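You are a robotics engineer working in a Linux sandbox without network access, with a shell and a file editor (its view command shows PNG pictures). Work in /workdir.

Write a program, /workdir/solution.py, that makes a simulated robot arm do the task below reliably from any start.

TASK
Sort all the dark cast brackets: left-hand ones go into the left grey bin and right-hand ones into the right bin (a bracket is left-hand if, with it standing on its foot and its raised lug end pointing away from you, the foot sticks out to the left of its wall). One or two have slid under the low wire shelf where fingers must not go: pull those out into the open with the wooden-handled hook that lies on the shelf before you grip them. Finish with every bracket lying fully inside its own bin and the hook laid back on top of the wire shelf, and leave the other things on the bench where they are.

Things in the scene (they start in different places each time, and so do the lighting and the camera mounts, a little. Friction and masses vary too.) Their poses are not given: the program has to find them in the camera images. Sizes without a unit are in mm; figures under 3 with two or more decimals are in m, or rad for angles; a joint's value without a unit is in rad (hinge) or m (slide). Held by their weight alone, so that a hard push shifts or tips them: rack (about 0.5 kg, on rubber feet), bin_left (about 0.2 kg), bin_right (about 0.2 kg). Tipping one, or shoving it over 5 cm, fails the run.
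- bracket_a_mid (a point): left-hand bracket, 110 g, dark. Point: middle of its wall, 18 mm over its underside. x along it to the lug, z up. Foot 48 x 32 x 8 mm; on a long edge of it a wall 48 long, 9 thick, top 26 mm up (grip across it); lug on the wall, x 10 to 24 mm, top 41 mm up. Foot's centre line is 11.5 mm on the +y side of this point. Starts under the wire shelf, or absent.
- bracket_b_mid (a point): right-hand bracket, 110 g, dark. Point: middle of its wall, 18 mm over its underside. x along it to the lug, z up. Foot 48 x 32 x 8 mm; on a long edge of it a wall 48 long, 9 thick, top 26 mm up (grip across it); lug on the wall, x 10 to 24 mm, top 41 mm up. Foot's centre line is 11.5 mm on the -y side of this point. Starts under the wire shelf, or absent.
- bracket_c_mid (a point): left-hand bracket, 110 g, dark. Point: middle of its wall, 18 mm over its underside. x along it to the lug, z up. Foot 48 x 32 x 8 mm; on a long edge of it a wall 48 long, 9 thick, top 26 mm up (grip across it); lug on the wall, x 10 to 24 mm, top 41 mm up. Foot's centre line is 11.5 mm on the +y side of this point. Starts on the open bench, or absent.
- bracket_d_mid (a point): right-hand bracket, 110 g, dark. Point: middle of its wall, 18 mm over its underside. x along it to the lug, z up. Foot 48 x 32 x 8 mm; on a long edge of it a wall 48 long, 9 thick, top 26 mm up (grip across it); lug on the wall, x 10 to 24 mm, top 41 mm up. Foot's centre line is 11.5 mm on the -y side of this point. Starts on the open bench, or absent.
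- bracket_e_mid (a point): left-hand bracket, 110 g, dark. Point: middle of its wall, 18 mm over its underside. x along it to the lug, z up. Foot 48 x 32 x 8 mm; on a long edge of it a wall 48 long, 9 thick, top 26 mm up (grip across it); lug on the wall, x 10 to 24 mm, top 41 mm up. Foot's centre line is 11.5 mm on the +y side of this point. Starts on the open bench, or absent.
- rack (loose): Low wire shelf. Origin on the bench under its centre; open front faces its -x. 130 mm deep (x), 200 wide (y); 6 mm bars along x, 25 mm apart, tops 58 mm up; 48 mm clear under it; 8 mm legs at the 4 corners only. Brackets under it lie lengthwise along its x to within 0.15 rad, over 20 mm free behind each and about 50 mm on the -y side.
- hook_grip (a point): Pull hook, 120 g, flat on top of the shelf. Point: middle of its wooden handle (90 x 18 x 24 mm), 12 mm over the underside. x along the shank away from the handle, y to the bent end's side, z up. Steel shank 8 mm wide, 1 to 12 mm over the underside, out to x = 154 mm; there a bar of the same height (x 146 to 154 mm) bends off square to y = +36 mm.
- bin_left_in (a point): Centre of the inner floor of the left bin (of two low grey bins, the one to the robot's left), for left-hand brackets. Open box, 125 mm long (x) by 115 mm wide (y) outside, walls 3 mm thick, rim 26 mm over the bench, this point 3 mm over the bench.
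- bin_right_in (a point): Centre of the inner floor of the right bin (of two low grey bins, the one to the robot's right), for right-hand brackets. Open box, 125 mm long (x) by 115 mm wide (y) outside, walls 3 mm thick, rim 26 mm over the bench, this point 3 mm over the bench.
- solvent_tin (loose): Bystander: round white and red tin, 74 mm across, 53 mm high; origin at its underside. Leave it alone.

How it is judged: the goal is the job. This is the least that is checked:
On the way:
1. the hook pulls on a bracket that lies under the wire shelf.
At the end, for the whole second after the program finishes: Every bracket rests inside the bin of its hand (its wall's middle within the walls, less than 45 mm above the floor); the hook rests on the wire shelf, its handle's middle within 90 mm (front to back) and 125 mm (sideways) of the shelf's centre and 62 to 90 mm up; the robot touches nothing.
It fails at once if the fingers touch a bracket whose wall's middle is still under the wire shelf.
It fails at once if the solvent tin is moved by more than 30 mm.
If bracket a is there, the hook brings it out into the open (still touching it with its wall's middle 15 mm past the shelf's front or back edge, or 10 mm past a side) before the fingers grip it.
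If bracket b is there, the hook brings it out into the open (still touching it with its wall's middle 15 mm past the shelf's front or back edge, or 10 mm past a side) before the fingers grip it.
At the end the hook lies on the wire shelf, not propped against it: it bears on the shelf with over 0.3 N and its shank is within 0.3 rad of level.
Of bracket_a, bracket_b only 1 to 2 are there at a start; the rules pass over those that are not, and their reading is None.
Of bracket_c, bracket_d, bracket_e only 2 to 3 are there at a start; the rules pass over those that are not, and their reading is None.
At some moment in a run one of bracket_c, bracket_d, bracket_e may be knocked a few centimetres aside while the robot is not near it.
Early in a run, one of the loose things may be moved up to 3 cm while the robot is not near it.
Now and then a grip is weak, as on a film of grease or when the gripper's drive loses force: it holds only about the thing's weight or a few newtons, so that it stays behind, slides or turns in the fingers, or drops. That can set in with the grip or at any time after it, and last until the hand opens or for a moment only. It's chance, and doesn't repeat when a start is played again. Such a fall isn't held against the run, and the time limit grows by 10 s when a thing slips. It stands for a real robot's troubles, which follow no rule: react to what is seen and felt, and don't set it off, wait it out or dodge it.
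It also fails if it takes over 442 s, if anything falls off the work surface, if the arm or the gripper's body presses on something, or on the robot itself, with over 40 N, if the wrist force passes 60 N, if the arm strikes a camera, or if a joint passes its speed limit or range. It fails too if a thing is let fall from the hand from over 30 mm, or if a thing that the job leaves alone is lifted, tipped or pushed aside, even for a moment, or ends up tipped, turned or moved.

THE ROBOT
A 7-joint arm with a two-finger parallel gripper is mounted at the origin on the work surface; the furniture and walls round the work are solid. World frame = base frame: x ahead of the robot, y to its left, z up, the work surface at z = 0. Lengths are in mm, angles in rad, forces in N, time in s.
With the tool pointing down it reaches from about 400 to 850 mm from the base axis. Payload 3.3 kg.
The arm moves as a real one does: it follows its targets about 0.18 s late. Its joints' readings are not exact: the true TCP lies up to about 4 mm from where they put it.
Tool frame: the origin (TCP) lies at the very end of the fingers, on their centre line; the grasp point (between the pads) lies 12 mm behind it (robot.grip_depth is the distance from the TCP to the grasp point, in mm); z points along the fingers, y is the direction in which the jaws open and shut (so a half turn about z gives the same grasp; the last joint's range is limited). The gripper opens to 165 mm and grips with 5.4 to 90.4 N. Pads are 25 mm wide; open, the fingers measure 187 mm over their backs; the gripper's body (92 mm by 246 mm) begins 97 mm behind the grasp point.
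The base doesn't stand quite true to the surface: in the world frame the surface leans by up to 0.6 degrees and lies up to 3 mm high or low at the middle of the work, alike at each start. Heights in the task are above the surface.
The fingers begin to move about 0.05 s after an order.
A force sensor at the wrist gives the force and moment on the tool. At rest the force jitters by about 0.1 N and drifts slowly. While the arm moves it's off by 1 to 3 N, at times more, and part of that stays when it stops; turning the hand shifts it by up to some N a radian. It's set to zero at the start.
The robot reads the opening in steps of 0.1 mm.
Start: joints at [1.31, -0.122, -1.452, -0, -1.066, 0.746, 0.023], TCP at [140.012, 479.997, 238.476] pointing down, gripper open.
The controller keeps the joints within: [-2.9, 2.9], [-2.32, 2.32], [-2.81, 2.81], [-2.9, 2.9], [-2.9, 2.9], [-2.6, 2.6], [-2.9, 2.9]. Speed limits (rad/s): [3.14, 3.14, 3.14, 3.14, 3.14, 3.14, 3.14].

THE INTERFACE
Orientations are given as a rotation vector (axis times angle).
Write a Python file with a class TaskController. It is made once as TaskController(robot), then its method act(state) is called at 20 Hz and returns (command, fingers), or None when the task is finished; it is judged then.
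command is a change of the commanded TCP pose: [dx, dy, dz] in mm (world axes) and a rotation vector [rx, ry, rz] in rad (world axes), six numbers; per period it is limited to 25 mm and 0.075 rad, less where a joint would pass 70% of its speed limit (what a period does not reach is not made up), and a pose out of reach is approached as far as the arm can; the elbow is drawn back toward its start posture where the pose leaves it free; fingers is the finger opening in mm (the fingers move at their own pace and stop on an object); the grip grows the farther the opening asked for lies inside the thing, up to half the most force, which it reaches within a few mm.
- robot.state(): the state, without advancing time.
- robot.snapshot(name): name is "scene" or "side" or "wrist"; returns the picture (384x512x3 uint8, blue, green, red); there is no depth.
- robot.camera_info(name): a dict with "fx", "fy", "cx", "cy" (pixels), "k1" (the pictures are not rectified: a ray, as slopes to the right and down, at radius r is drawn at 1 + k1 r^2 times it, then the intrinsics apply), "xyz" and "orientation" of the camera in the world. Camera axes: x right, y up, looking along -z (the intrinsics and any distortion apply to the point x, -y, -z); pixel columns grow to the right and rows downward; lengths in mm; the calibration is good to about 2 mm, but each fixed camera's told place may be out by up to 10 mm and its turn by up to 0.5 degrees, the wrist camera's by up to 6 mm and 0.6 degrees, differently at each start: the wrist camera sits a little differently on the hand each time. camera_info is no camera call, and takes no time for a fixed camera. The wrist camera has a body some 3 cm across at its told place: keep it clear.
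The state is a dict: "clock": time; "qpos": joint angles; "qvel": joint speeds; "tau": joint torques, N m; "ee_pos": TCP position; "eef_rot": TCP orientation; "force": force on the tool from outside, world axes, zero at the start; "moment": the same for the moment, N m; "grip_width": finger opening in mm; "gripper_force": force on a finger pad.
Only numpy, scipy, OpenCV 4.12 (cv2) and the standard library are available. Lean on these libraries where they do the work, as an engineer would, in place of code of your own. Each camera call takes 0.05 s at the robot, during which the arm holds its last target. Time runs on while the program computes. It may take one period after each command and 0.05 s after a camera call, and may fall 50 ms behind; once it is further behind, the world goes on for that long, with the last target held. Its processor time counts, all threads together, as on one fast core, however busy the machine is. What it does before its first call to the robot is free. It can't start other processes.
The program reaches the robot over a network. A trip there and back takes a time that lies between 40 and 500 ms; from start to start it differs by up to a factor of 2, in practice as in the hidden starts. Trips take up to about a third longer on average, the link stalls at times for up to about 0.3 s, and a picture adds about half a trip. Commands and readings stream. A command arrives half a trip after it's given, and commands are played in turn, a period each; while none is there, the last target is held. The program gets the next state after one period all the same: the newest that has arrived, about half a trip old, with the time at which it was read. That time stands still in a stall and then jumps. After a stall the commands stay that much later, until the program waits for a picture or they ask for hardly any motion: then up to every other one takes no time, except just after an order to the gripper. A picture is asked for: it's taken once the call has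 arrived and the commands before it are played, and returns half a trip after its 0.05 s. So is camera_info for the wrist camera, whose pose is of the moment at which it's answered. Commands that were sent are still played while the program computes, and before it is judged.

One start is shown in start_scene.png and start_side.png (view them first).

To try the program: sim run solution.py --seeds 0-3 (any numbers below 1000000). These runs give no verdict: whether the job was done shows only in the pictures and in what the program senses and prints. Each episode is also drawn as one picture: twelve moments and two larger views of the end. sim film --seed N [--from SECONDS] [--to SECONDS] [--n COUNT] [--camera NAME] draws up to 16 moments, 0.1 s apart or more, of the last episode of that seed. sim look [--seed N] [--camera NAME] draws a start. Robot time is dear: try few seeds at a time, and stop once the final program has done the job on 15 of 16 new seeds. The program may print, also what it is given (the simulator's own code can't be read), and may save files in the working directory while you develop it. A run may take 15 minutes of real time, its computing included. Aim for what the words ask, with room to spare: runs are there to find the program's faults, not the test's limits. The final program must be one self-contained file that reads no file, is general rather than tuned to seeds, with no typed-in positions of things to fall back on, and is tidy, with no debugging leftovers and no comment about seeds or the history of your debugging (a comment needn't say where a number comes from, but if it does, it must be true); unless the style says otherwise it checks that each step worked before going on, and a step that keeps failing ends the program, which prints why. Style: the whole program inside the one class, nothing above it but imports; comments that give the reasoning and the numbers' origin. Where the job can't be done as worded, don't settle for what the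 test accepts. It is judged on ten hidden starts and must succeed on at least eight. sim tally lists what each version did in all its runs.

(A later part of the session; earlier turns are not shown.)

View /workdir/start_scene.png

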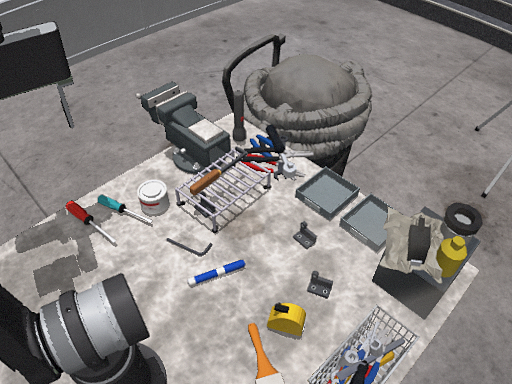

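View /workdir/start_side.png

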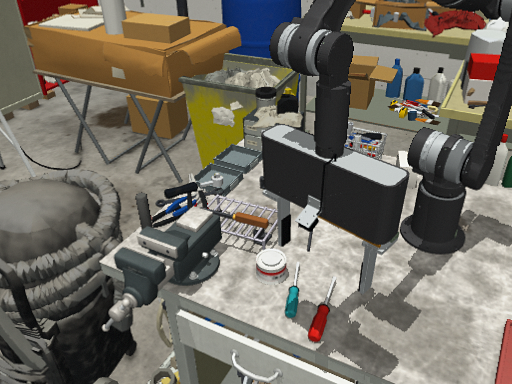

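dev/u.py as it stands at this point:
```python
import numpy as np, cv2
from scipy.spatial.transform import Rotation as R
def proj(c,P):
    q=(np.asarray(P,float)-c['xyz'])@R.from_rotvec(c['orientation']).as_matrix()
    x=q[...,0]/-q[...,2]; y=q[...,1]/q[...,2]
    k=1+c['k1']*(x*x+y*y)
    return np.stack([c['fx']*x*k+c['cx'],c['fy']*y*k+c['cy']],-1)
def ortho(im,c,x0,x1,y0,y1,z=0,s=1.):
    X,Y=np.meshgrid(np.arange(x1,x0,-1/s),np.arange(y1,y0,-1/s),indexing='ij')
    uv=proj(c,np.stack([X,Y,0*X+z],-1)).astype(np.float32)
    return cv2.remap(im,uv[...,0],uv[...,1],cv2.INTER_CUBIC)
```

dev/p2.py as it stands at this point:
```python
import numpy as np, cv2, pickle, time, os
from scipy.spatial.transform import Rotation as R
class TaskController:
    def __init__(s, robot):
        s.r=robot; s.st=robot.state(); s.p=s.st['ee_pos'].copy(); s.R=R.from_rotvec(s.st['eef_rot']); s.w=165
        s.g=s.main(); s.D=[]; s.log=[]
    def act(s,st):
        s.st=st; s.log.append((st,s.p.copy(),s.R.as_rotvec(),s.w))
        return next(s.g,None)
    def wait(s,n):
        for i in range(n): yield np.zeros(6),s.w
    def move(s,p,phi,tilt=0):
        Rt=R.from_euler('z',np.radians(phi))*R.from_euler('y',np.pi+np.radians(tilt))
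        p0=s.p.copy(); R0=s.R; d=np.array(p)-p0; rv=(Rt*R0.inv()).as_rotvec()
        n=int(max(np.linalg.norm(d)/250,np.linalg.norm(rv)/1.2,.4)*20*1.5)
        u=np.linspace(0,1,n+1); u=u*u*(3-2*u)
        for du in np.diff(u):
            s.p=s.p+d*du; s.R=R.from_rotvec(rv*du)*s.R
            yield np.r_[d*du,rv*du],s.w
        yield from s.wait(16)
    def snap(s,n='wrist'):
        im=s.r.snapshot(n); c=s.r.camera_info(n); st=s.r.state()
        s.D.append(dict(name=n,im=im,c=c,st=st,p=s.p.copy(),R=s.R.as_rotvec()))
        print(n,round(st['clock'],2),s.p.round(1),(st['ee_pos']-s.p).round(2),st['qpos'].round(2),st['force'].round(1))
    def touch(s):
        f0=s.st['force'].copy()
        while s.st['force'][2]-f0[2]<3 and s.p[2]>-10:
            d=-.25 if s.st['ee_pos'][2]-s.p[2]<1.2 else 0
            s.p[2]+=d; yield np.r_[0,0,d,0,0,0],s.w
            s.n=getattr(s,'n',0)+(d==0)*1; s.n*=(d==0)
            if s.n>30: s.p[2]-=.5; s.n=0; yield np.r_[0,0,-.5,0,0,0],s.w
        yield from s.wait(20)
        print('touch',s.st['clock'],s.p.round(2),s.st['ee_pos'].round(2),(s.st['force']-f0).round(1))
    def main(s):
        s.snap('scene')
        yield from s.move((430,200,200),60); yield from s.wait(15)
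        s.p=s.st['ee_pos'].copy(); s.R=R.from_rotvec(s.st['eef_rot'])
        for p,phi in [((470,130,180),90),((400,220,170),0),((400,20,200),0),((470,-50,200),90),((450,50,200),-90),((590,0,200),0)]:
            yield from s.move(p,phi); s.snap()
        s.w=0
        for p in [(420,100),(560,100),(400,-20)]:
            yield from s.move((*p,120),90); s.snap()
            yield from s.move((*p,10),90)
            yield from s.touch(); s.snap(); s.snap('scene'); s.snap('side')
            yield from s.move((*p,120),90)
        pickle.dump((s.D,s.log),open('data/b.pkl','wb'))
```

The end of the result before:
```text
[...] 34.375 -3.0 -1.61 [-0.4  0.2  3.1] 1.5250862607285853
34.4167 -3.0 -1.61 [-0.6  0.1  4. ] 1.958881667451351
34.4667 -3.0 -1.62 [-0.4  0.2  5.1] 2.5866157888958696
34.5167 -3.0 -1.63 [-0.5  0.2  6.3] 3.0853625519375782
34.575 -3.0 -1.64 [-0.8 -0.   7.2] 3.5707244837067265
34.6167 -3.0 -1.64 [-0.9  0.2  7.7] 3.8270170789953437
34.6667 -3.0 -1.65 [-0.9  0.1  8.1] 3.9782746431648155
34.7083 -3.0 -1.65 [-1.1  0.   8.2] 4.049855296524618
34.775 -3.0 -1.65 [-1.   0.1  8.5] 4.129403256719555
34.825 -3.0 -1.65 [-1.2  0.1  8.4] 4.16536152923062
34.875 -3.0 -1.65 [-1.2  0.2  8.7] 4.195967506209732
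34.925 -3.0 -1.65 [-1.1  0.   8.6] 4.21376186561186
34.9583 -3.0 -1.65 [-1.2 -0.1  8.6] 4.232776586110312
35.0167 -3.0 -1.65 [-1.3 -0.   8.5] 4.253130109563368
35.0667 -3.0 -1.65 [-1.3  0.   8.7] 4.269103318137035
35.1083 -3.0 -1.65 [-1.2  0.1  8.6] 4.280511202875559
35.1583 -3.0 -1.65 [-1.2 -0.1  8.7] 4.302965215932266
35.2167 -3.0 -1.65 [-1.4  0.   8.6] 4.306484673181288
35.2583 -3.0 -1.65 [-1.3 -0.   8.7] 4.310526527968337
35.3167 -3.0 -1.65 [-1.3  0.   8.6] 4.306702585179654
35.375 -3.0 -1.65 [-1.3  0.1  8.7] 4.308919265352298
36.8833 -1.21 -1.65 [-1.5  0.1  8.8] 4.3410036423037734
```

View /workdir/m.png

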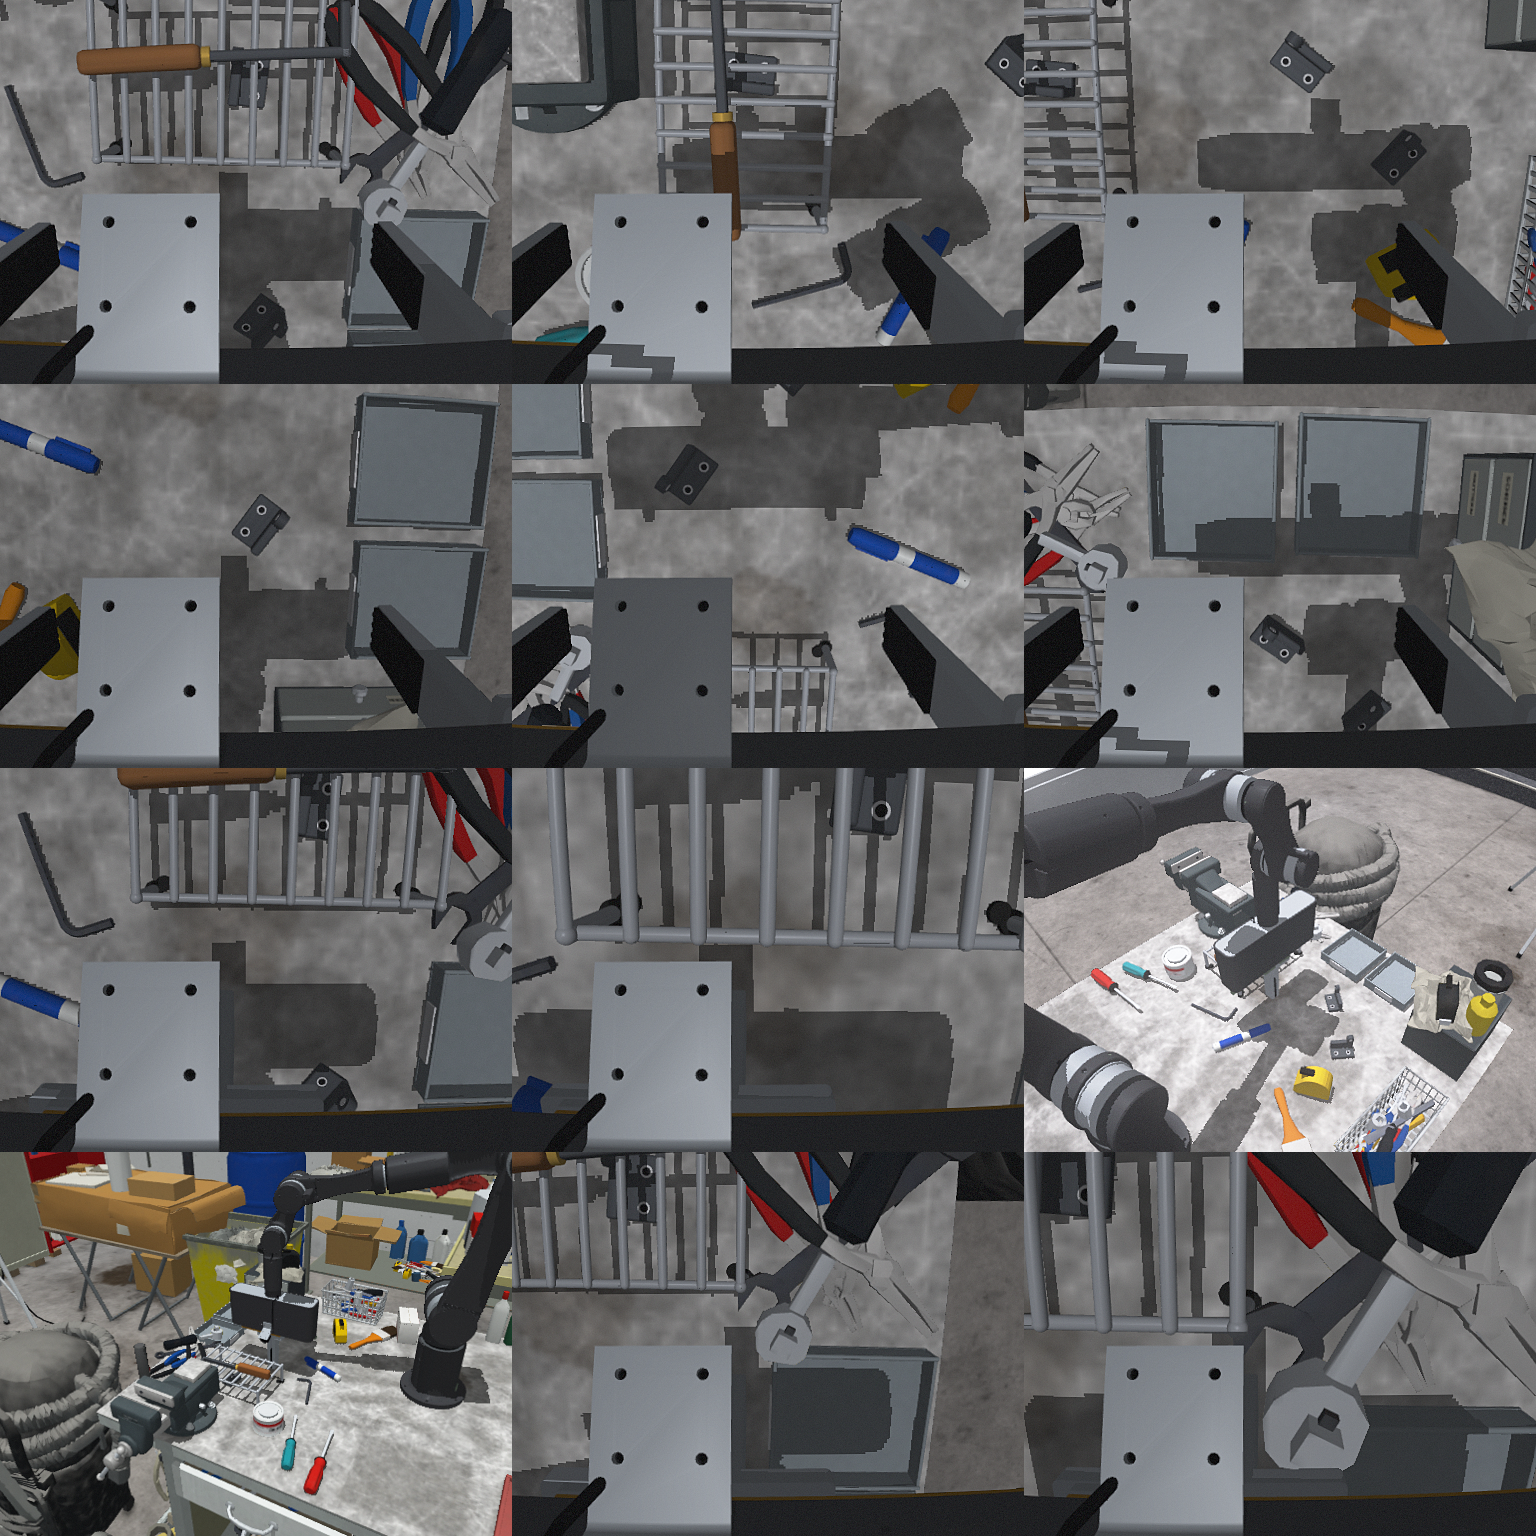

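```bash
cd /workdir; cat > dev/hm.py <<'E'
import sys,pickle; sys.path.insert(0,'dev')
from u import *
V=[]
for f,x in (('data/a2.pkl',[-3.5,2.5,1.,-4.5,-1,-7]),('data/b.pkl',[-1,4.5,-3.5,7.5,-6.3,3])):
    D,_=pickle.load(open(f,'rb')); W=[d for d in D if d['name']=='wrist']
    for d in W:
        Rt=R.from_rotvec(d['st']['eef_rot']); c=dict(d['c']); c['xyz']=c['xyz']+Rt.apply(x[:3]); c['orientation']=(Rt*R.from_rotvec(np.array(x[3:])/1000)*Rt.inv()*R.from_rotvec(c['orientation'])).as_rotvec()
        V.append((d['im'],c))
    V+= [(d['im'],d['c']) for d in D if d['name']!='wrist'][:2]
def tri(obs):
    from scipy.optimize import least_squares
    s=least_squares(lambda P:np.concatenate([proj(V[i][1],P)-uv for i,uv in obs]),[550,0,50]); return s.x.round(0),abs(s.fun).max().round(1)
if __name__=='__main__':
    ids=[8,9,10,7,12,13]
    im=[cv2.putText(cv2.resize(np.clip(V[i][0]*(1.5 if i<12 else 1),0,255).astype(np.uint8),None,fx=1.5,fy=1.5),str(i),(10,30),0,1,(0,0,255),2) for i in ids]
    cv2.imwrite('m.png',np.vstack([np.hstack(im[i:i+2]) for i in range(0,6,2)]))
    sift=cv2.SIFT_create(contrastThreshold=0.01); F=[]
    for im,c in V[:12]+V[14:]:
        m=np.ones(im.shape[:2],np.uint8); m[335:]=0; m[190:,:225]=0
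        kp,de=sift.detectAndCompute(cv2.cvtColor(im,cv2.COLOR_BGR2GRAY),m)
        K=np.array([[c['fx'],0,c['cx']],[0,c['fy'],c['cy']],[0,0,1]])
        n=cv2.undistortPoints(np.array([k.pt for k in kp])[:,None],K,np.array([c['k1'],0,0,0]))[:,0]
        d=R.from_rotvec(c['orientation']).apply(np.c_[n[:,0],-n[:,1],-np.ones(len(n))]); F.append((c['xyz'],d/np.linalg.norm(d,axis=1)[:,None],de))
    P=[]
    for i in range(len(F)):
      for j in range(i):
        for a,b in cv2.BFMatcher().knnMatch(F[i][2],F[j][2],k=2):
            if a.distance<.7*b.distance:
                u,v=F[i][1][a.queryIdx],F[j][1][a.trainIdx]
                if u@v>.99: continue
                t=np.linalg.lstsq(np.c_[u,-v],F[j][0]-F[i][0],rcond=None)[0]; p,q=F[i][0]+u*t[0],F[j][0]+v*t[1]
                if np.linalg.norm(p-q)<2 and -10<p[2]<200: P.append(p)
    P=np.array(P); print('    ',' '.join('%4d'%y for y in range(420,-330,-30)))
    for x in range(750,240,-30):
        print(x,'',' '.join('%4d'%np.sort(z)[-2] if len(z:=P[(abs(P[:,0]-x)<15)&(abs(P[:,1]-y)<15),2])>1 else '   .' for y in range(420,-330,-30)))
E
python3 dev/hm.py
```

View /workdir/m.png

```text
      420  390  360  330  300  270  240  210  180  150  120   90   60   30    0  -30  -60  -90 -120 -150 -180 -210 -240 -270 -300
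750     .    .    .    .    .    .    .    .    .    .    .    .    .    .    .    .    .    .    .    .    .    .    .    .    .
720     .    .    .    .    .    .    .    .    5    5    .    .    .    .    .    .    .    .    .    .    .    .    .    .    .
690     .    .    .    .    .    .    .    .    6    .    8   -7    .    .    .    .    .    .    .    .    .    .    .    .    .
660     .    .    .    .    .    .    .    .    .   68    5   -4    .    .    .    .    .    .    .    .    .    .    .    .    .
630     .    .    .    .    .    .   72    .   72    .    .    .    .    .    .    6    .    .    .    .    .    .    .    .    .
600     .    .    .    .    .    .   54   37   69   71   91   16    6    0   26    3   24    .    .    .    .    .    .    .    .
570     .    .    .    .    .   58    .    .   45    .    0    8   12    5    8    5   11    5    1   -2    2    .    .    .    .
540     .    .    .    .    .    .   57   72    4    4    7   10   12   12   10   12    8   10   11    8    .   54    .    .    .
510     .    .    .    .    .    .    8   68   71    3    5   10   13   17   36   14    0    5    6    5    5    .    .    .    .
480     .    .    .    .    .    .    9  121    9   44    6    6   11    9   13   20    0    8    8    4    4    3    .    .    .
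450     .    .    .    .    .   58    7   81    .   62    5   10   11    9    5    6    0    0   -1    3    .    .    .    .    .
420     .    .    0    3    .    .    .   72    9   59   10    7    8    6    8    9    4    3    .    .    .    0    .    .    .
390     0    3    .    2    .    .    .    .    9    .    8    9    6    5    1    6    1   -2    .   -3    .    .    .    .    .
360     .    0    .    .    .    .    .   65    .   56    .    8    6    7    4    5    5   -3    .    .    0    2    .    .    .
330     .    .    .    .    .    .    .    5    6    4    4    9    9    .    7    5    0   -2    .    .    .    .    .    .    .
300     .    .    .    .    .    .    3    6    7    6    4    4   12    5    9    5    2    .    .    .    .    .    .    .    .
270     .    .    .    .    .    .    4    9    5    3    4    6   15    5    7    4    5    .    .    .    .    .    .    .    .
```

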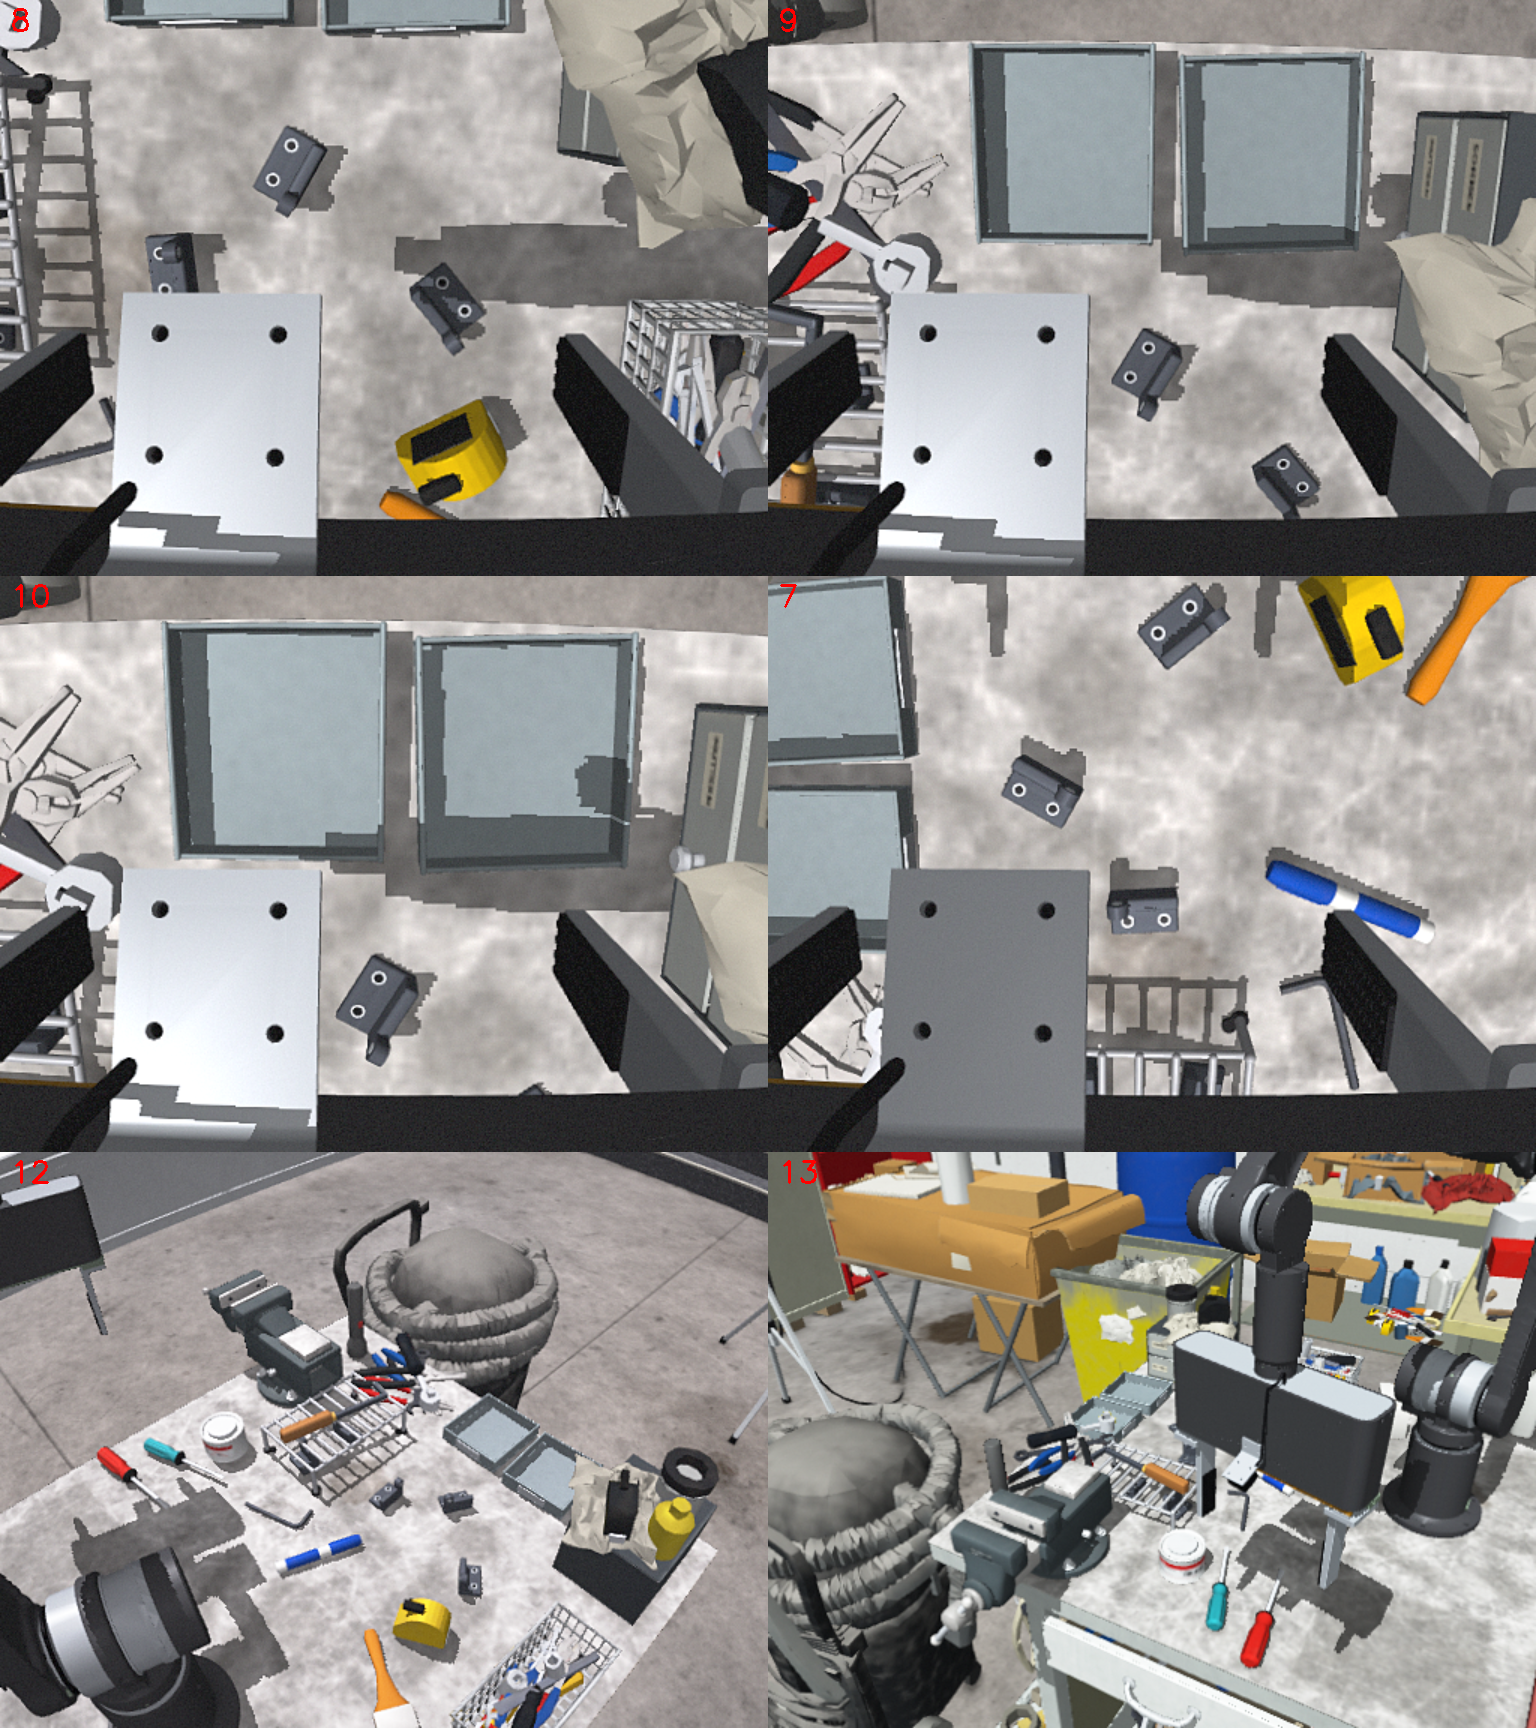

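```bash
cd /workdir; python3 - <<'E'
import sys; sys.path.insert(0,'dev')
from hm import *
f=lambda x,y:np.array([x%768,y%576])/1.5
print('ragtip',tri([(9,f(1385,243)),(10,f(675,872)),(12,f(573,1457))]))
print('ragtip2',tri([(8,f(643,247)),(12,f(562,1540))]))
print('box top far',tri([(9,f(1511,115)),(12,f(650,1462))]))
print('wrench',tri([(9,f(903,265)),(10,f(80,897)),(12,f(424,1397))]))
print('basket',tri([(8,f(672,322)),(12,f(562,1604))]))
E
```

```text
ragtip (array([ 617., -139.,  118.]), np.float64(5.1))
ragtip2 (array([ 475., -209.,  126.]), np.float64(3.3))
box top far (array([ 682., -207.,  107.]), np.float64(5.8))
wrench (array([590., 127.,  70.]), np.float64(5.2))
basket (array([ 422., -251.,   82.]), np.float64(0.6))
```

```bash
cd /workdir; rm pics/look_*; for s in $(seq 6 17); do sim look --seed $s --camera wrist; done | awk '{print $2}' > l.txt; python3 - <<'E'
import cv2,numpy as np
im=[cv2.imread(l.strip()) for l in open('l.txt')]
cv2.imwrite('m.png',np.vstack([np.hstack([i[150:] for i in im[k:k+3]]) for k in range(0,12,3)]))
E
```

View /workdir/m.png

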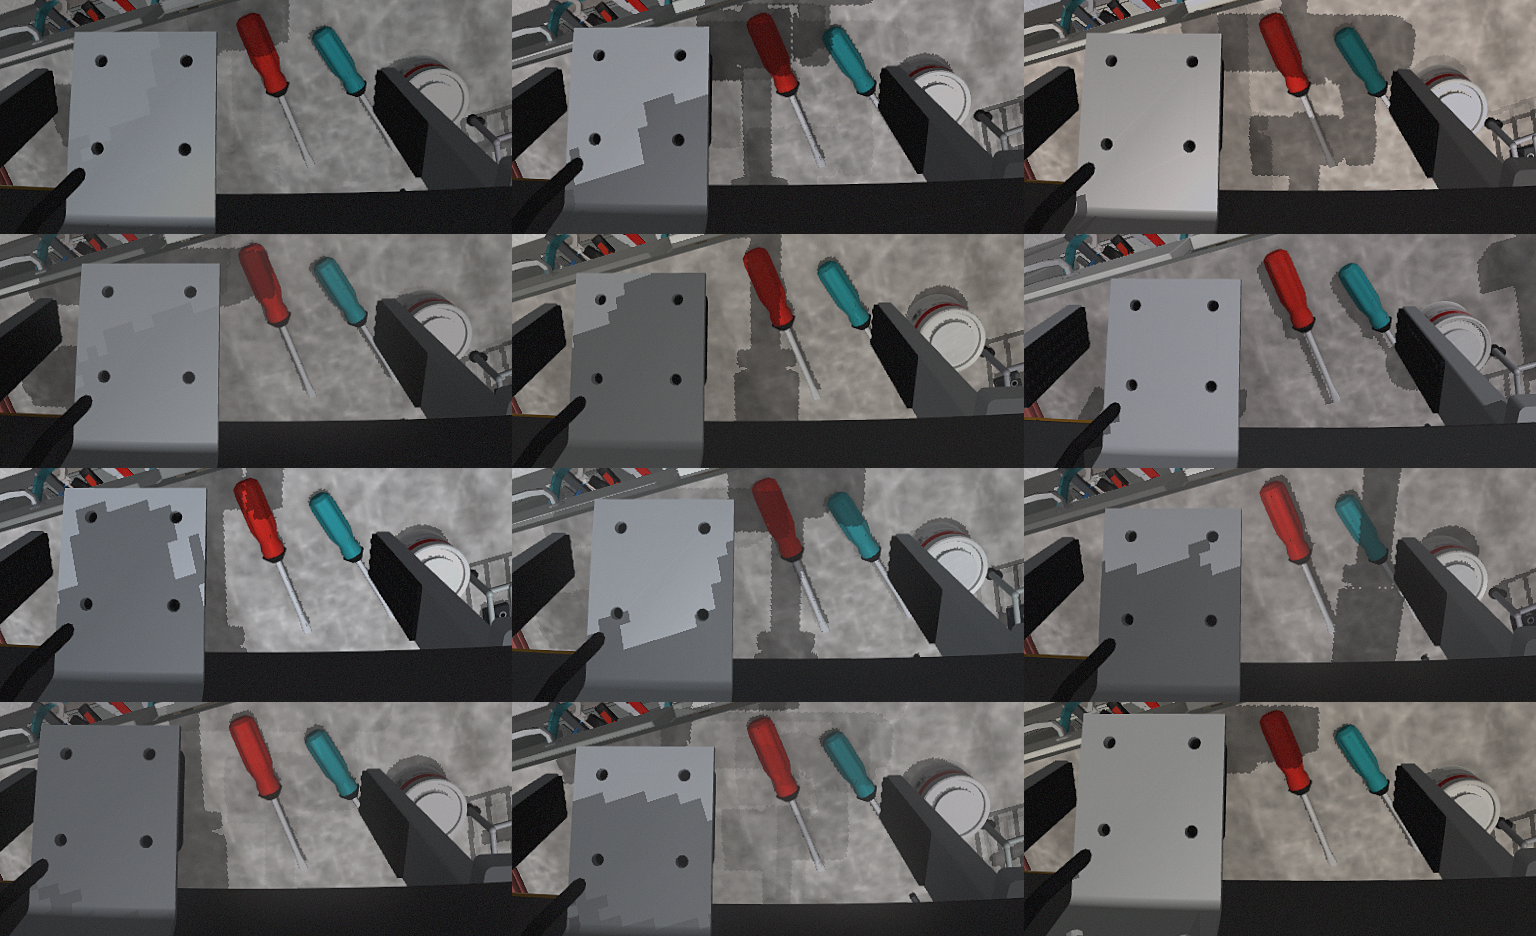

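```bash
cd /workdir; cat > solution.py <<'E'
import itertools
from types import SimpleNamespace

import cv2
import numpy as np
from scipy.optimize import least_squares, minimize
from scipy.spatial import ConvexHull
from scipy.spatial.transform import Rotation


class TaskController:
    """Sorts the brackets by hand, fetching those under the wire shelf with the hook.

    Everything is found with the wrist camera, by fitting the outlines of the
    given shapes to the pictures' colour, which shadows leave unchanged.

    A pose is (x, y, z, yaw, pitch, roll) in mm and rad, in the bench's frame
    (z = 0 on the surface). The hand's frame has its origin at the TCP, z up,
    y along the jaws' travel and x toward the wrist camera. A shape is a list
    of convex parts, each given by its corners. The job is a generator that
    yields one command per period.
    """

    # The bench as the joint readings place it, measured by touching it at three
    # points: slopes along x and y, and height under the base. It is alike at each start.
    BENCH_SLOPE = (0.010, 0.005)
    BENCH_HEIGHT = -6.25
    PERIOD = 0.05
    TIME_LIMIT = 442.0
    LOOK_Z = 200.0  # the fingertips pass over all the clutter at this height
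    # Hand places (x, y, yaw) whose pictures together cover the bench within reach.
    # They overlap at different yaws, which is what calibrates the camera's mount.
    SURVEY = [(470, 150, np.pi / 2), (470, -10, np.pi / 2), (400, 130, 0.0),
              (380, -50, 0.0), (460, 10, -np.pi / 2), (590, -10, 0.0)]
    MAP_CORNER, MAP_CELLS, MAP_STEP = (320.0, -240.0), (225, 300), 2.0  # the area searched
    SHELF_TOP, SHELF_HALF_DEPTH, SHELF_HALF_WIDTH = 58.0, 65.0, 100.0
    BIN_INNER = np.array([59.5, 54.5])  # half sizes: 125 x 115 less the 3 mm walls
    BIN_FLOOR = 3.0
    # Where the TCP goes in the hook's frame: fingertips 5 mm over the underside, and as
    # near the hook's weight as still lets the bent end reach behind the deepest bracket.
    HOOK_GRIP = np.array([8.0, 0.0, -7.0])
    HOOK_HALF_HEIGHT = 12.0

    def __init__(self, robot):
        cv2.setNumThreads(1)  # all threads' time counts
        self.robot = robot
        self.build_shapes()
        self.bench_origin = np.array([0.0, 0.0, self.BENCH_HEIGHT])
        self.bench_rot = Rotation.from_rotvec([self.BENCH_SLOPE[1], -self.BENCH_SLOPE[0], 0.0])
        self.flip = Rotation.from_euler("y", np.pi)  # between the hand's and the tool's axes
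        self.lens = robot.camera_info("wrist")
        state = robot.state()
        to_hand = (Rotation.from_rotvec(state["eef_rot"]) * self.flip).inv()
        self.mount_pos = to_hand.apply(self.lens["xyz"] - state["ee_pos"])
        self.mount_rot = to_hand * Rotation.from_rotvec(self.lens["orientation"])
        self.read(state)
        self.target = self.hand.copy()
        self.opening = 10.0  # nearly shut, the fingers hide least of the picture
        self.bench_blue = 0.0
        self.shelf = self.hook = self.bins = self.bins_view = None
        self.in_bin = [[], []]  # outlines of what lies in the left and right bin, in its frame
        self.job = self.run()

    def act(self, state):
        self.read(state)
        return next(self.job, None)

    def read(self, state):
        self.state = state
        to_bench = self.bench_rot.inv()
        turn = to_bench * Rotation.from_rotvec(state["eef_rot"]) * self.flip
        self.hand = np.r_[to_bench.apply(state["ee_pos"] - self.bench_origin), turn.as_euler("ZYX")]

    def say(self, text):
        print(f"{self.state['clock']:6.1f} s  {text}")

    # ------------------------------------------------------------------ geometry

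    @staticmethod
    def pose(x, y, z=0.0, yaw=0.0, pitch=0.0, roll=0.0):
        return np.array([x, y, z, yaw, pitch, roll], float)

    @staticmethod
    def turn(pose):
        return Rotation.from_euler("ZYX", pose[3:])

    @staticmethod
    def wrap(angle):
        return (angle + np.pi) % (2 * np.pi) - np.pi

    @staticmethod
    def box(xs, ys, zs):
        return np.array(list(itertools.product(xs, ys, zs)), float)

    def out_of(self, pose, points):
        """Points given in the frame of a pose, in the bench's frame."""
        return np.asarray(points, float) @ self.turn(pose).as_matrix().T + pose[:3]

    def into(self, pose, points):
        return (np.asarray(points, float) - pose[:3]) @ self.turn(pose).as_matrix()

    def compose(self, frame, pose):
        return np.r_[self.out_of(frame, pose[:3]), (self.turn(frame) * self.turn(pose)).as_euler("ZYX")]

    def build_shapes(self):
        """Sizes are the task's; the roundings and the shelf's rails are as the camera shows them."""
        box = self.box
        self.bin_shape = [box((-62.5, 62.5), (-57.5, 57.5), (0, 26))]
        self.bars = [np.vstack([box((-65, 65), (y - 3, y + 3), [55]), box((-65, 65), [y], (52, 58))])
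                     for y in np.linspace(-100, 100, 9)]
        self.bars += [box((x - 3, x + 3), (-100, 100), (50, 55)) for x in (-62, 62)]
        self.legs = [box((x - 6, x + 6), (y - 6, y + 6), (0, 52)) for x in (-61, 61) for y in (-96, 96)]
        self.handle = [np.vstack([box((-44, 44), (-9, 9), (-6, 6)), box((-43, 43), (-4, 4), (-12, 12))]),
                       box((44, 51), (-6, 6), (-10, 0))]
        self.steel = [box((52, 154), (-4, 4), (-9, -2)), box((146, 154), (-4, 36), (-9, -2))]
        self.plate = box((20, 60), (-18, 16), [110])
        self.bracket_models = [model for side in (0, 1) for model in self.resting_brackets(side)]

    def resting_brackets(self, side):
        """The ways a left-hand (0) or right-hand (1) bracket can rest, standing on its foot first.

        One that slipped from the fingers may have toppled. Each model has its
        origin on the bench under the centre of mass.
        """
        sign = 1 - 2 * side
        foot = self.box((-24, 24), (-4.5 * sign, 27.5 * sign), (0, 8))
        wall = self.box((-24, 24), (-4.5, 4.5), (0, 26))
        arc = [(17 + 7 * np.cos(a), y, 34 + 7 * np.sin(a)) for a in np.linspace(0, np.pi, 5) for y in (-4.5, 4.5)]
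        lug = np.vstack([self.box((10, 24), (-4.5, 4.5), [26]), arc])
        centre = np.array([1.5, 6.4 * sign, 11.5])  # from the three blocks' volumes
        # Directions that can face down: the foot, the wall's back, either end, and the
        # two planes through the foot's outer edge and the top of the lug or of the wall.
        corners = np.vstack([foot, wall, lug])
        faces = ConvexHull(corners).equations[:, :3]
        slopes = [faces[np.argmax(faces @ d)] for d in ([0, 0.82 * sign, 0.57], [-0.3, 0.6 * sign, 0.75])]
        for down in [(0, 0, -1), (0, -sign, 0), (1, 0, 0), (-1, 0, 0), *slopes]:
            tip = Rotation.align_vectors([[0, 0, -1]], [down])[0]
            lift = [0, 0, -tip.apply(corners - centre)[:, 2].min()]
            parts = [tip.apply(part - centre) + lift for part in (foot, wall, lug)]
            # (point between the fingertips, jaw direction, width) for the grip.
            if down[2] == -1:  # across the wall, beside the lug, 5 mm over the foot
                point, jaws, width, z = (-2, 0, 0), (0, 1, 0), 9.0, 13.0
            elif abs(down[0]) == 1:  # on end: across the upright wall, 5 mm clear of the foot
                point, jaws, width, z = (0, 0, 25), (0, 1, 0), 9.0, 22.0
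            elif down[2] == 0:  # on its back: across the upright foot
                point, jaws, width, z = (0, 0, 4), (0, 0, 1), 8.0, 14.0
            else:  # corner up: end to end
                point, jaws, width, z = centre, (1, 0, 0), 48.0, 5.0
            point, jaws = tip.apply(point - centre), tip.apply(jaws)
            grip = self.pose(*point[:2], z, np.arctan2(jaws[1], jaws[0]) - np.pi / 2)
            yield SimpleNamespace(side=side, standing=down[2] == -1, parts=parts, grip=grip, width=width)

    # -------------------------------------------------------------------- motion

    def step(self, goal):
        """The command that takes the commanded pose to the goal."""
        shift = self.bench_rot.apply(goal[:3] - self.target[:3])
        spin = self.bench_rot.apply((self.turn(goal) * self.turn(self.target).inv()).as_rotvec())
        self.target = np.array(goal, float)
        return np.r_[shift, spin], self.opening

    def pause(self, seconds):
        for _ in range(round(seconds / self.PERIOD)):
            yield self.step(self.target)

    def arrived(self):
        error = self.hand - self.target
        return np.linalg.norm(error[:3]) < 0.6 and np.abs(self.wrap(error[3:])).max() < 0.004

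    def settle(self, timeout=1.6):
        """Waits until the readings show the arm at its target; False if it doesn't get there."""
        for _ in range(round(timeout / self.PERIOD)):
            if self.arrived():
                return True
            yield self.step(self.target)
        return self.arrived()

    def move(self, goal, speed=330.0, limit=25.0):
        """A smooth straight move; False if it was cut short by a force over the limit."""
        start, delta, rest = self.target, goal - self.target, self.state["force"]
        # The smooth step peaks at 1.5 times its mean speed; 1.35 rad/s stays under the cap per period.
        seconds = 1.5 * max(np.linalg.norm(delta[:3]) / speed, np.linalg.norm(delta[3:]) / 1.35, 0.2)
        for u in np.linspace(0, 1, int(seconds / self.PERIOD) + 2)[1:]:
            yield self.step(start + delta * u * u * (3 - 2 * u))
            if np.linalg.norm(self.state["force"] - rest) > limit:
                yield from self.give_way()
                return False
        return True

    def give_way(self):
        """Takes back the commands that had run ahead of the arm when it met something."""
        start, delta = self.target, self.hand - self.target
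        delta[3:] = self.wrap(delta[3:])
        count = int(max(np.linalg.norm(delta[:3]) / 15, np.linalg.norm(delta[3:]) / 0.06)) + 1
        for u in np.linspace(0, 1, count + 1)[1:]:
            yield self.step(start + delta * u)
        yield from self.settle()

    def go(self, goal, speed=330.0):
        """A move through what should be free space."""
        if not (yield from self.move(goal, speed)):
            raise RuntimeError("the hand ran into something")

    def at_height(self, z):
        return np.r_[self.target[:2], z, self.target[3:]]

    def lower(self, z, limit=7.0):
        """Feels its way down to z; returns the height at which it stops.

        The readings are up to half a second old, so the command may lead them by
        5 mm at most: at the arm's measured 6 N/mm that bounds the force to 30 N.
        """
        yield from self.settle()
        rest, waited = self.state["force"][2], 0
        while self.hand[2] > z + 0.4 and waited < 30:
            if self.state["force"][2] - rest > limit:
                yield from self.give_way()
                break
            height = min(self.target[2], max(z, self.target[2] - 1.5, self.hand[2] - 5.0))
            waited = waited + 1 if height > self.target[2] - 0.02 else 0
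            yield self.step(self.at_height(height))
        return self.hand[2]

    def heading(self, place, yaws):
        """Of the yaws (give or take full turns) within the last joint's range, the nearest."""
        azimuth = np.arctan2(place[1], place[0])  # that joint is about centred at this yaw
        turns = self.wrap(np.asarray(yaws) - azimuth)
        allowed = azimuth + turns[np.abs(turns) <= max(2.5, np.abs(turns).min())]
        return allowed[np.argmin(np.abs(allowed - self.target[3]))]

    def fingers(self, opening):
        """Gives the order and waits until the fingers have stopped."""
        self.opening = opening
        before, steady = self.state["grip_width"], 0
        last = before
        for _ in range(50):
            yield self.step(self.target)
            width = self.state["grip_width"]
            steady = steady + 1 if abs(width - last) < 0.3 and abs(width - before) > 1.0 else 0
            last = width
            if abs(width - opening) < 1.0 or steady >= 8:
                break

    def holds(self, width):
        return abs(self.state["grip_width"] - width) < 3.5

    # -------------------------------------------------------------------- camera

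    def look(self, goal=None):
        """Goes to the pose, and returns a picture taken there at rest."""
        if goal is not None:
            yield from self.go(goal)
        yield from self.pause(0.45)  # the arm lags its targets; the picture waits for these periods
        for _ in range(3):
            image = self.robot.snapshot("wrist")
            self.read(self.robot.state())
            if np.abs(self.state["qvel"]).max() < 0.015 and self.arrived():
                break
            yield from self.settle()
        return self.make_view(image, self.hand, self.state["grip_width"])

    def make_view(self, image, hand, opening):
        log = np.log(image.astype(np.float32) + 2)
        blur = lambda plane: cv2.GaussianBlur(plane, (0, 0), 1.0)
        view = SimpleNamespace(image=image, hand=hand, opening=opening,
                               pos=self.out_of(hand, self.mount_pos),
                               rot=(self.turn(hand) * self.mount_rot).as_matrix(),
                               blue=blur(log[..., 0] - log[..., 2]) - self.bench_blue,
                               green=blur(log[..., 1] - log[..., 2]))
        fingers = [self.box((-15, 15), (s * opening / 2, s * (opening / 2 + 13)), (0, 100)) for s in (-1, 1)]
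        view.clear = ~self.cover(view, [self.plate, *fingers], hand, 5)
        view.clear[315:] = False  # the gripper's body
        view.clear[270:, :110] = False  # its cable
        return view

    def project(self, view, points):
        local = (points - view.pos) @ view.rot
        slopes = local[:, :2] / local[:, 2:] * (-1, 1)
        # Far outside the picture the distortion formula would fold points back into it.
        slopes *= 1 + self.lens["k1"] * np.minimum((slopes ** 2).sum(1, keepdims=True), 1.5)
        return slopes * (self.lens["fx"], self.lens["fy"]) + (self.lens["cx"], self.lens["cy"])

    @staticmethod
    def fill(size, pixels, parts):
        """Mask of the parts, whose corners' pixels are listed one part after another."""
        mask, first = np.zeros(size, np.uint8), 0
        pixels = np.round(pixels * 16).astype(np.int32)
        for part in parts:
            cv2.fillConvexPoly(mask, cv2.convexHull(pixels[first:first + len(part)]), 1, shift=4)
            first += len(part)
        return mask

    @staticmethod
    def grow(mask, radius):
        return cv2.dilate(mask, cv2.getStructuringElement(cv2.MORPH_ELLIPSE, (2 * radius + 1,) * 2))

    def cover(self, view, parts, pose, margin=0):
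        """The pixels that a shape covers."""
        pixels = self.project(view, self.out_of(pose, np.vstack(parts)))
        return self.grow(self.fill(view.blue.shape, pixels, parts), margin) > 0

    # Evidence runs from -1 (not this material) to +1 (this material); 0 is "can't tell".
    # It rests on log(blue / red) over the bench's, which in the pictures is about
    # 0.06 for the bars, 0.11 to 0.2 for brackets, shank and bins, and under -0.8 for wood.

    def steel_evidence(self, view, hidden=()):
        evidence = np.clip((view.blue - 0.07) / 0.04, -1, 1)
        evidence[view.blue > 0.45] = -1  # blue plastic
        evidence *= view.clear
        for parts, pose in hidden:
            evidence[self.cover(view, parts, pose, 2)] = 0
        return view, evidence

    def bar_evidence(self, view):
        evidence = np.clip((view.blue - 0.028) / 0.02, -1, 1)
        evidence[(np.abs(view.blue) > 0.15) | (view.image[..., 1] < 45)] = 0  # things lying over the bars
        return view, evidence * view.clear

    def wood_evidence(self, view):
        wood = (view.blue < -0.45) & (view.green > -0.9)  # red things have less green
        return view, (wood.astype(np.float32) * 2 - 1) * view.clear

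    def bracket_evidence(self, view):
        hidden = [(self.bars + self.legs, self.shelf), (self.handle + self.steel, self.hook)]
        hidden += [(self.bin_shape, pose) for pose in self.bins]
        return self.steel_evidence(view, [thing for thing in hidden if thing[1] is not None])

    def score(self, layers, parts, pose):
        """The evidence summed over a shape's outline in each picture."""
        points, total = self.out_of(pose, np.vstack(parts)), 0.0
        for view, evidence in layers:
            pixels = self.project(view, points)
            left, top = np.maximum(pixels.min(0), 0).astype(int)
            right, bottom = np.maximum(pixels.max(0) + 2, 0).astype(int)
            window = evidence[top:bottom, left:right]
            if window.size:
                total += (window * self.fill(window.shape, pixels - (left, top), parts)).sum()
        return total

    def agreement(self, layers, parts, pose):
        """Mean evidence inside the outline (1 at best) and in a band round it (-1 at best)."""
        inside, around = [], []
        for view, evidence in layers:
            mask = self.cover(view, parts, pose).astype(np.uint8)
            inside.append(evidence[mask > 0])
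            around.append(evidence[self.grow(mask, 7) > self.grow(mask, 2)])
        return [values.sum() / max(np.count_nonzero(values), 100)
                for values in (np.concatenate(inside), np.concatenate(around))]

    @staticmethod
    def refine(score, start, steps):
        """Climbs the score over the entries of start whose step isn't 0; returns (score, values)."""
        axes = np.diag(steps)[np.flatnonzero(steps)]
        count = len(axes)
        simplex = np.vstack([np.zeros(count), np.eye(count)])
        best = minimize(lambda u: -score(start + u @ axes), simplex[0], method="Nelder-Mead",
                        options=dict(initial_simplex=simplex, xatol=0.06, fatol=np.inf, maxfev=60 * count))
        return -best.fun, start + best.x @ axes

    def search(self, layers, parts, z, yaws, count, spacing):
        """Likely poses of a flat-lying shape, as (contrast up to 2, pose), from a map at height z."""
        cells = np.indices(self.MAP_CELLS).reshape(2, -1).T
        points = np.c_[cells * self.MAP_STEP + self.MAP_CORNER, np.full(len(cells), z)]
        total = weight = 0
        for view, evidence in layers:
            pixels = self.project(view, points).astype(np.float32).reshape(*self.MAP_CELLS, 2)
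            seen = cv2.remap(evidence, pixels, None, cv2.INTER_LINEAR)
            total, weight = total + seen, weight + (seen != 0)
        chart = (total / np.maximum(weight, 1)).astype(np.float32)
        corners, responses = np.vstack(parts), []
        radius = int(np.linalg.norm(corners[:, :2], axis=1).max() / self.MAP_STEP) + 6
        for yaw in yaws:
            pixels = self.out_of(self.pose(0, 0, 0, yaw), corners)[:, 1::-1] / self.MAP_STEP + radius
            inside = self.fill((2 * radius + 1,) * 2, pixels, parts)
            around = self.grow(inside, 5) - self.grow(inside, 1)
            responses.append(cv2.filter2D(chart, -1, inside / inside.sum() - around / around.sum(),
                                          borderType=cv2.BORDER_CONSTANT).ravel())
        best, which, found = np.max(responses, 0), np.argmax(responses, 0), []
        for _ in range(count):
            k = np.argmax(best)
            found.append((best[k], self.pose(*points[k, :2], 0, yaws[which[k]])))
            best[np.linalg.norm(points - points[k], axis=1) < spacing] = -2
        return found

    def calibrate(self, views):
        """Corrects the camera's mount so that the bench's marks, seen from different poses, coincide."""
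        self.bench_blue = float(np.median([np.median(view.blue[:150]) for view in views]))
        matrix = np.array([[self.lens["fx"], 0, self.lens["cx"]], [0, self.lens["fy"], self.lens["cy"]], [0, 0, 1]])
        sift, marks = cv2.SIFT_create(contrastThreshold=0.012), []
        for view in views:
            blue = view.blue - self.bench_blue
            other = (cv2.blur(blue, (3, 3)) > 0.03) | (blue < -0.15) | ~view.clear
            keys, looks = sift.detectAndCompute(view.image, 1 - self.grow(other.astype(np.uint8), 4))
            if len(keys) > 10:
                slopes = cv2.undistortPoints(cv2.KeyPoint_convert(keys)[:, None], matrix,
                                             np.array([self.lens["k1"], 0, 0, 0]))[:, 0]
                marks.append((view.hand, np.c_[slopes * (1, -1), -np.ones(len(keys))], looks))

        def on_bench(change, hand, rays):
            origin = self.out_of(hand, self.mount_pos + change[:3])
            rays = (self.turn(hand) * Rotation.from_rotvec(change[3:] / 1000) * self.mount_rot).apply(rays)
            return origin[:2] - rays[:, :2] * origin[2] / rays[:, 2:]

        pairs, nothing = [], np.zeros(6)
        for (hand_a, rays_a, looks_a), (hand_b, rays_b, looks_b) in itertools.combinations(marks, 2):
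            at_a, at_b = on_bench(nothing, hand_a, rays_a), on_bench(nothing, hand_b, rays_b)
            # The told mount is good enough to bring a true pair within 30 mm.
            same = [(m.queryIdx, m.trainIdx) for m, n in cv2.BFMatcher().knnMatch(looks_a, looks_b, k=2)
                    if m.distance < 0.8 * n.distance and np.linalg.norm(at_a[m.queryIdx] - at_b[m.trainIdx]) < 30]
            if same:
                a, b = np.transpose(same)
                pairs.append((hand_a, rays_a[a], hand_b, rays_b[b]))

        def gaps(change):
            # The last term leans toward the told mount: good to a few mm and mrad.
            return np.concatenate([(on_bench(change, *pair[:2]) - on_bench(change, *pair[2:])).ravel()
                                   for pair in pairs] + [change * 0.1])

        fit = least_squares(gaps, nothing, loss="soft_l1", f_scale=0.5)
        fit = least_squares(gaps, fit.x, loss="cauchy", f_scale=0.7)
        if len(fit.fun) < 60 or np.median(np.abs(fit.fun)) > 1.5:
            raise RuntimeError("the wrist camera could not be calibrated on the bench's marks")
        self.mount_pos = self.mount_pos + fit.x[:3]
        self.mount_rot = Rotation.from_rotvec(fit.x[3:] / 1000) * self.mount_rot
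        return [self.make_view(view.image, view.hand, view.opening) for view in views]

    # ------------------------------------------------------------ finding things

    def find_bins(self, views):
        layers = [self.steel_evidence(view) for view in views]
        found = self.search(layers, self.bin_shape, 13, np.arange(-0.3, 0.31, 0.1), 2, 100)
        start = np.concatenate(sorted((pose for _, pose in found), key=lambda pose: -pose[1]))

        def score(both):  # together, as they may stand so close that they look like one
            parts = [self.out_of(pose, self.bin_shape[0]) for pose in both.reshape(2, 6)]
            return self.score(layers, parts, np.zeros(6))

        for _ in range(2):
            start = self.refine(score, start, [3, 3, 0, 0.04, 0, 0] * 2)[1]
        self.bins = list(start.reshape(2, 6))
        if min(self.agreement(layers, self.bin_shape, pose)[0] for pose in self.bins) < 0.75:
            raise RuntimeError("the two bins were not found")

    def find_shelf(self, views):
        layers = [self.bar_evidence(view) for view in views]
        contrast, pose = self.search(layers, self.bars, 55, np.arange(0, np.pi, 0.04), 1, 0)[0]
        if contrast < 0.7:
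            raise RuntimeError("the wire shelf was not found")
        pose = self.refine(lambda p: self.score(layers, self.bars, p), pose, [2, 2, 0, 0.02, 0, 0])[1]
        # Front and back look alike; the front is the side toward the robot's centre line.
        if np.sin(pose[3]) * pose[1] < 0:
            pose[3] -= np.pi
        self.shelf = pose

    def hook_score(self, views):
        wood = [self.wood_evidence(view) for view in views]
        steel = [self.steel_evidence(view) for view in views]
        return lambda pose: self.score(wood, self.handle, pose) + self.score(steel, self.steel, pose)

    def find_hook(self, views):
        """Sets the hook's pose: on the shelf, on the bench, or propped between them. None if not seen."""
        wood, score = [self.wood_evidence(view) for view in views], self.hook_score(views)
        low, high = self.HOOK_HALF_HEIGHT, self.SHELF_TOP + self.HOOK_HALF_HEIGHT
        flat = []
        for z in (low, high):
            for _, pose in self.search(wood, self.handle[:1], z, np.arange(0, np.pi, 0.13), 2, 60):
                flat += [self.refine(score, pose + (0, 0, z, end, 0, 0), [3, 3, 0, 0.06, 0, 0]) for end in (0, np.pi)]
        value, pose = max(flat, key=lambda fit: fit[0])
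        tilted = [self.refine(score, np.r_[pose[:2], z, pose[3], pitch, 0], [4, 4, 8, 0.05, 0.1, 0])
                  for z, pitch in ((pose[2], 0), (28, -0.35), (50, 0.35))]
        best, leaning = max(tilted, key=lambda fit: fit[0])
        if best > 1.06 * value and abs(leaning[4]) > 0.1:
            pose = leaning
        steel = [self.steel_evidence(view) for view in views]
        seen = min(self.agreement(wood, self.handle, pose)[0], self.agreement(steel, self.steel, pose)[0]) > 0.5
        self.hook = pose if seen else None

    def fit_bracket(self, layers, guess, models):
        """The best fit near the guess, with its lead over the best fit of the other hand."""
        # The blob's centre differs from model to model, so each is centred before it is turned.
        fits = []
        for model in models:
            score = lambda pose: self.score(layers, model.parts, pose)
            corners = np.vstack(model.parts)
            middle = (corners.min(0) + corners.max(0)) / 2 * (1, 1, 0)
            starts = [self.compose(self.pose(*guess[:2], 0, yaw), self.pose(*-middle))
                      for yaw in np.arange(0, 2 * np.pi, np.pi / 10)]
            values = np.array([score(pose) for pose in starts])
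            peaks = np.flatnonzero((values >= np.roll(values, 1)) & (values >= np.roll(values, -1)))
            for k in peaks[np.argsort(-values[peaks])][:3 if model.standing else 2]:
                fits.append((*self.refine(score, starts[k], [3, 3, 0, 0.12, 0, 0]), model))
        fits.sort(key=lambda fit: -fit[0])
        value, pose, model = fits[0]
        rival = next(fit[0] for fit in fits if fit[2].side != model.side)
        inside, around = self.agreement(layers, model.parts, pose)
        return SimpleNamespace(pose=pose, model=model, inside=inside, around=around,
                               lead=(value - rival) / max(value, 1.0))

    def find_brackets(self, views):
        """Rough fits of the brackets outside the bins."""
        layers = [self.bracket_evidence(view) for view in views]
        blob = [self.box((-23, 23), (-16, 16), [0])]
        standing = [model for model in self.bracket_models if model.standing]
        found = []
        for contrast, guess in self.search(layers, blob, 12, np.arange(0, np.pi, np.pi / 8), 8, 40):
            if contrast > 1.0:
                bracket = self.fit_bracket(layers, guess, standing)
                bracket.guess, bracket.contrast = guess, contrast
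                if bracket.inside > 0.4 and bracket.around < -0.4:
                    found.append(bracket)
        return found

    def outline(self, bracket, frame):
        """A bracket's corners seen from above, in the given frame."""
        return self.into(frame, self.out_of(bracket.pose, np.vstack(bracket.model.parts)))[:, :2]

    def under_shelf(self, bracket):
        """Under the shelf, or so near it that a finger would have no room."""
        x, y, _ = np.abs(self.into(self.shelf, bracket.pose[:3]))
        return x < self.SHELF_HALF_DEPTH + 30 and y < self.SHELF_HALF_WIDTH + 10

    def viewpoint(self, place, yaw, left=0.0, z=LOOK_Z):
        """The hand pose that shows the place in the picture's clear upper half, left of the middle."""
        frame = self.pose(*place[:2], z, yaw)
        return self.compose(frame, self.pose(15 - self.mount_pos[0], -left - self.mount_pos[1]))[:3].tolist() + [yaw, 0, 0]
E
```

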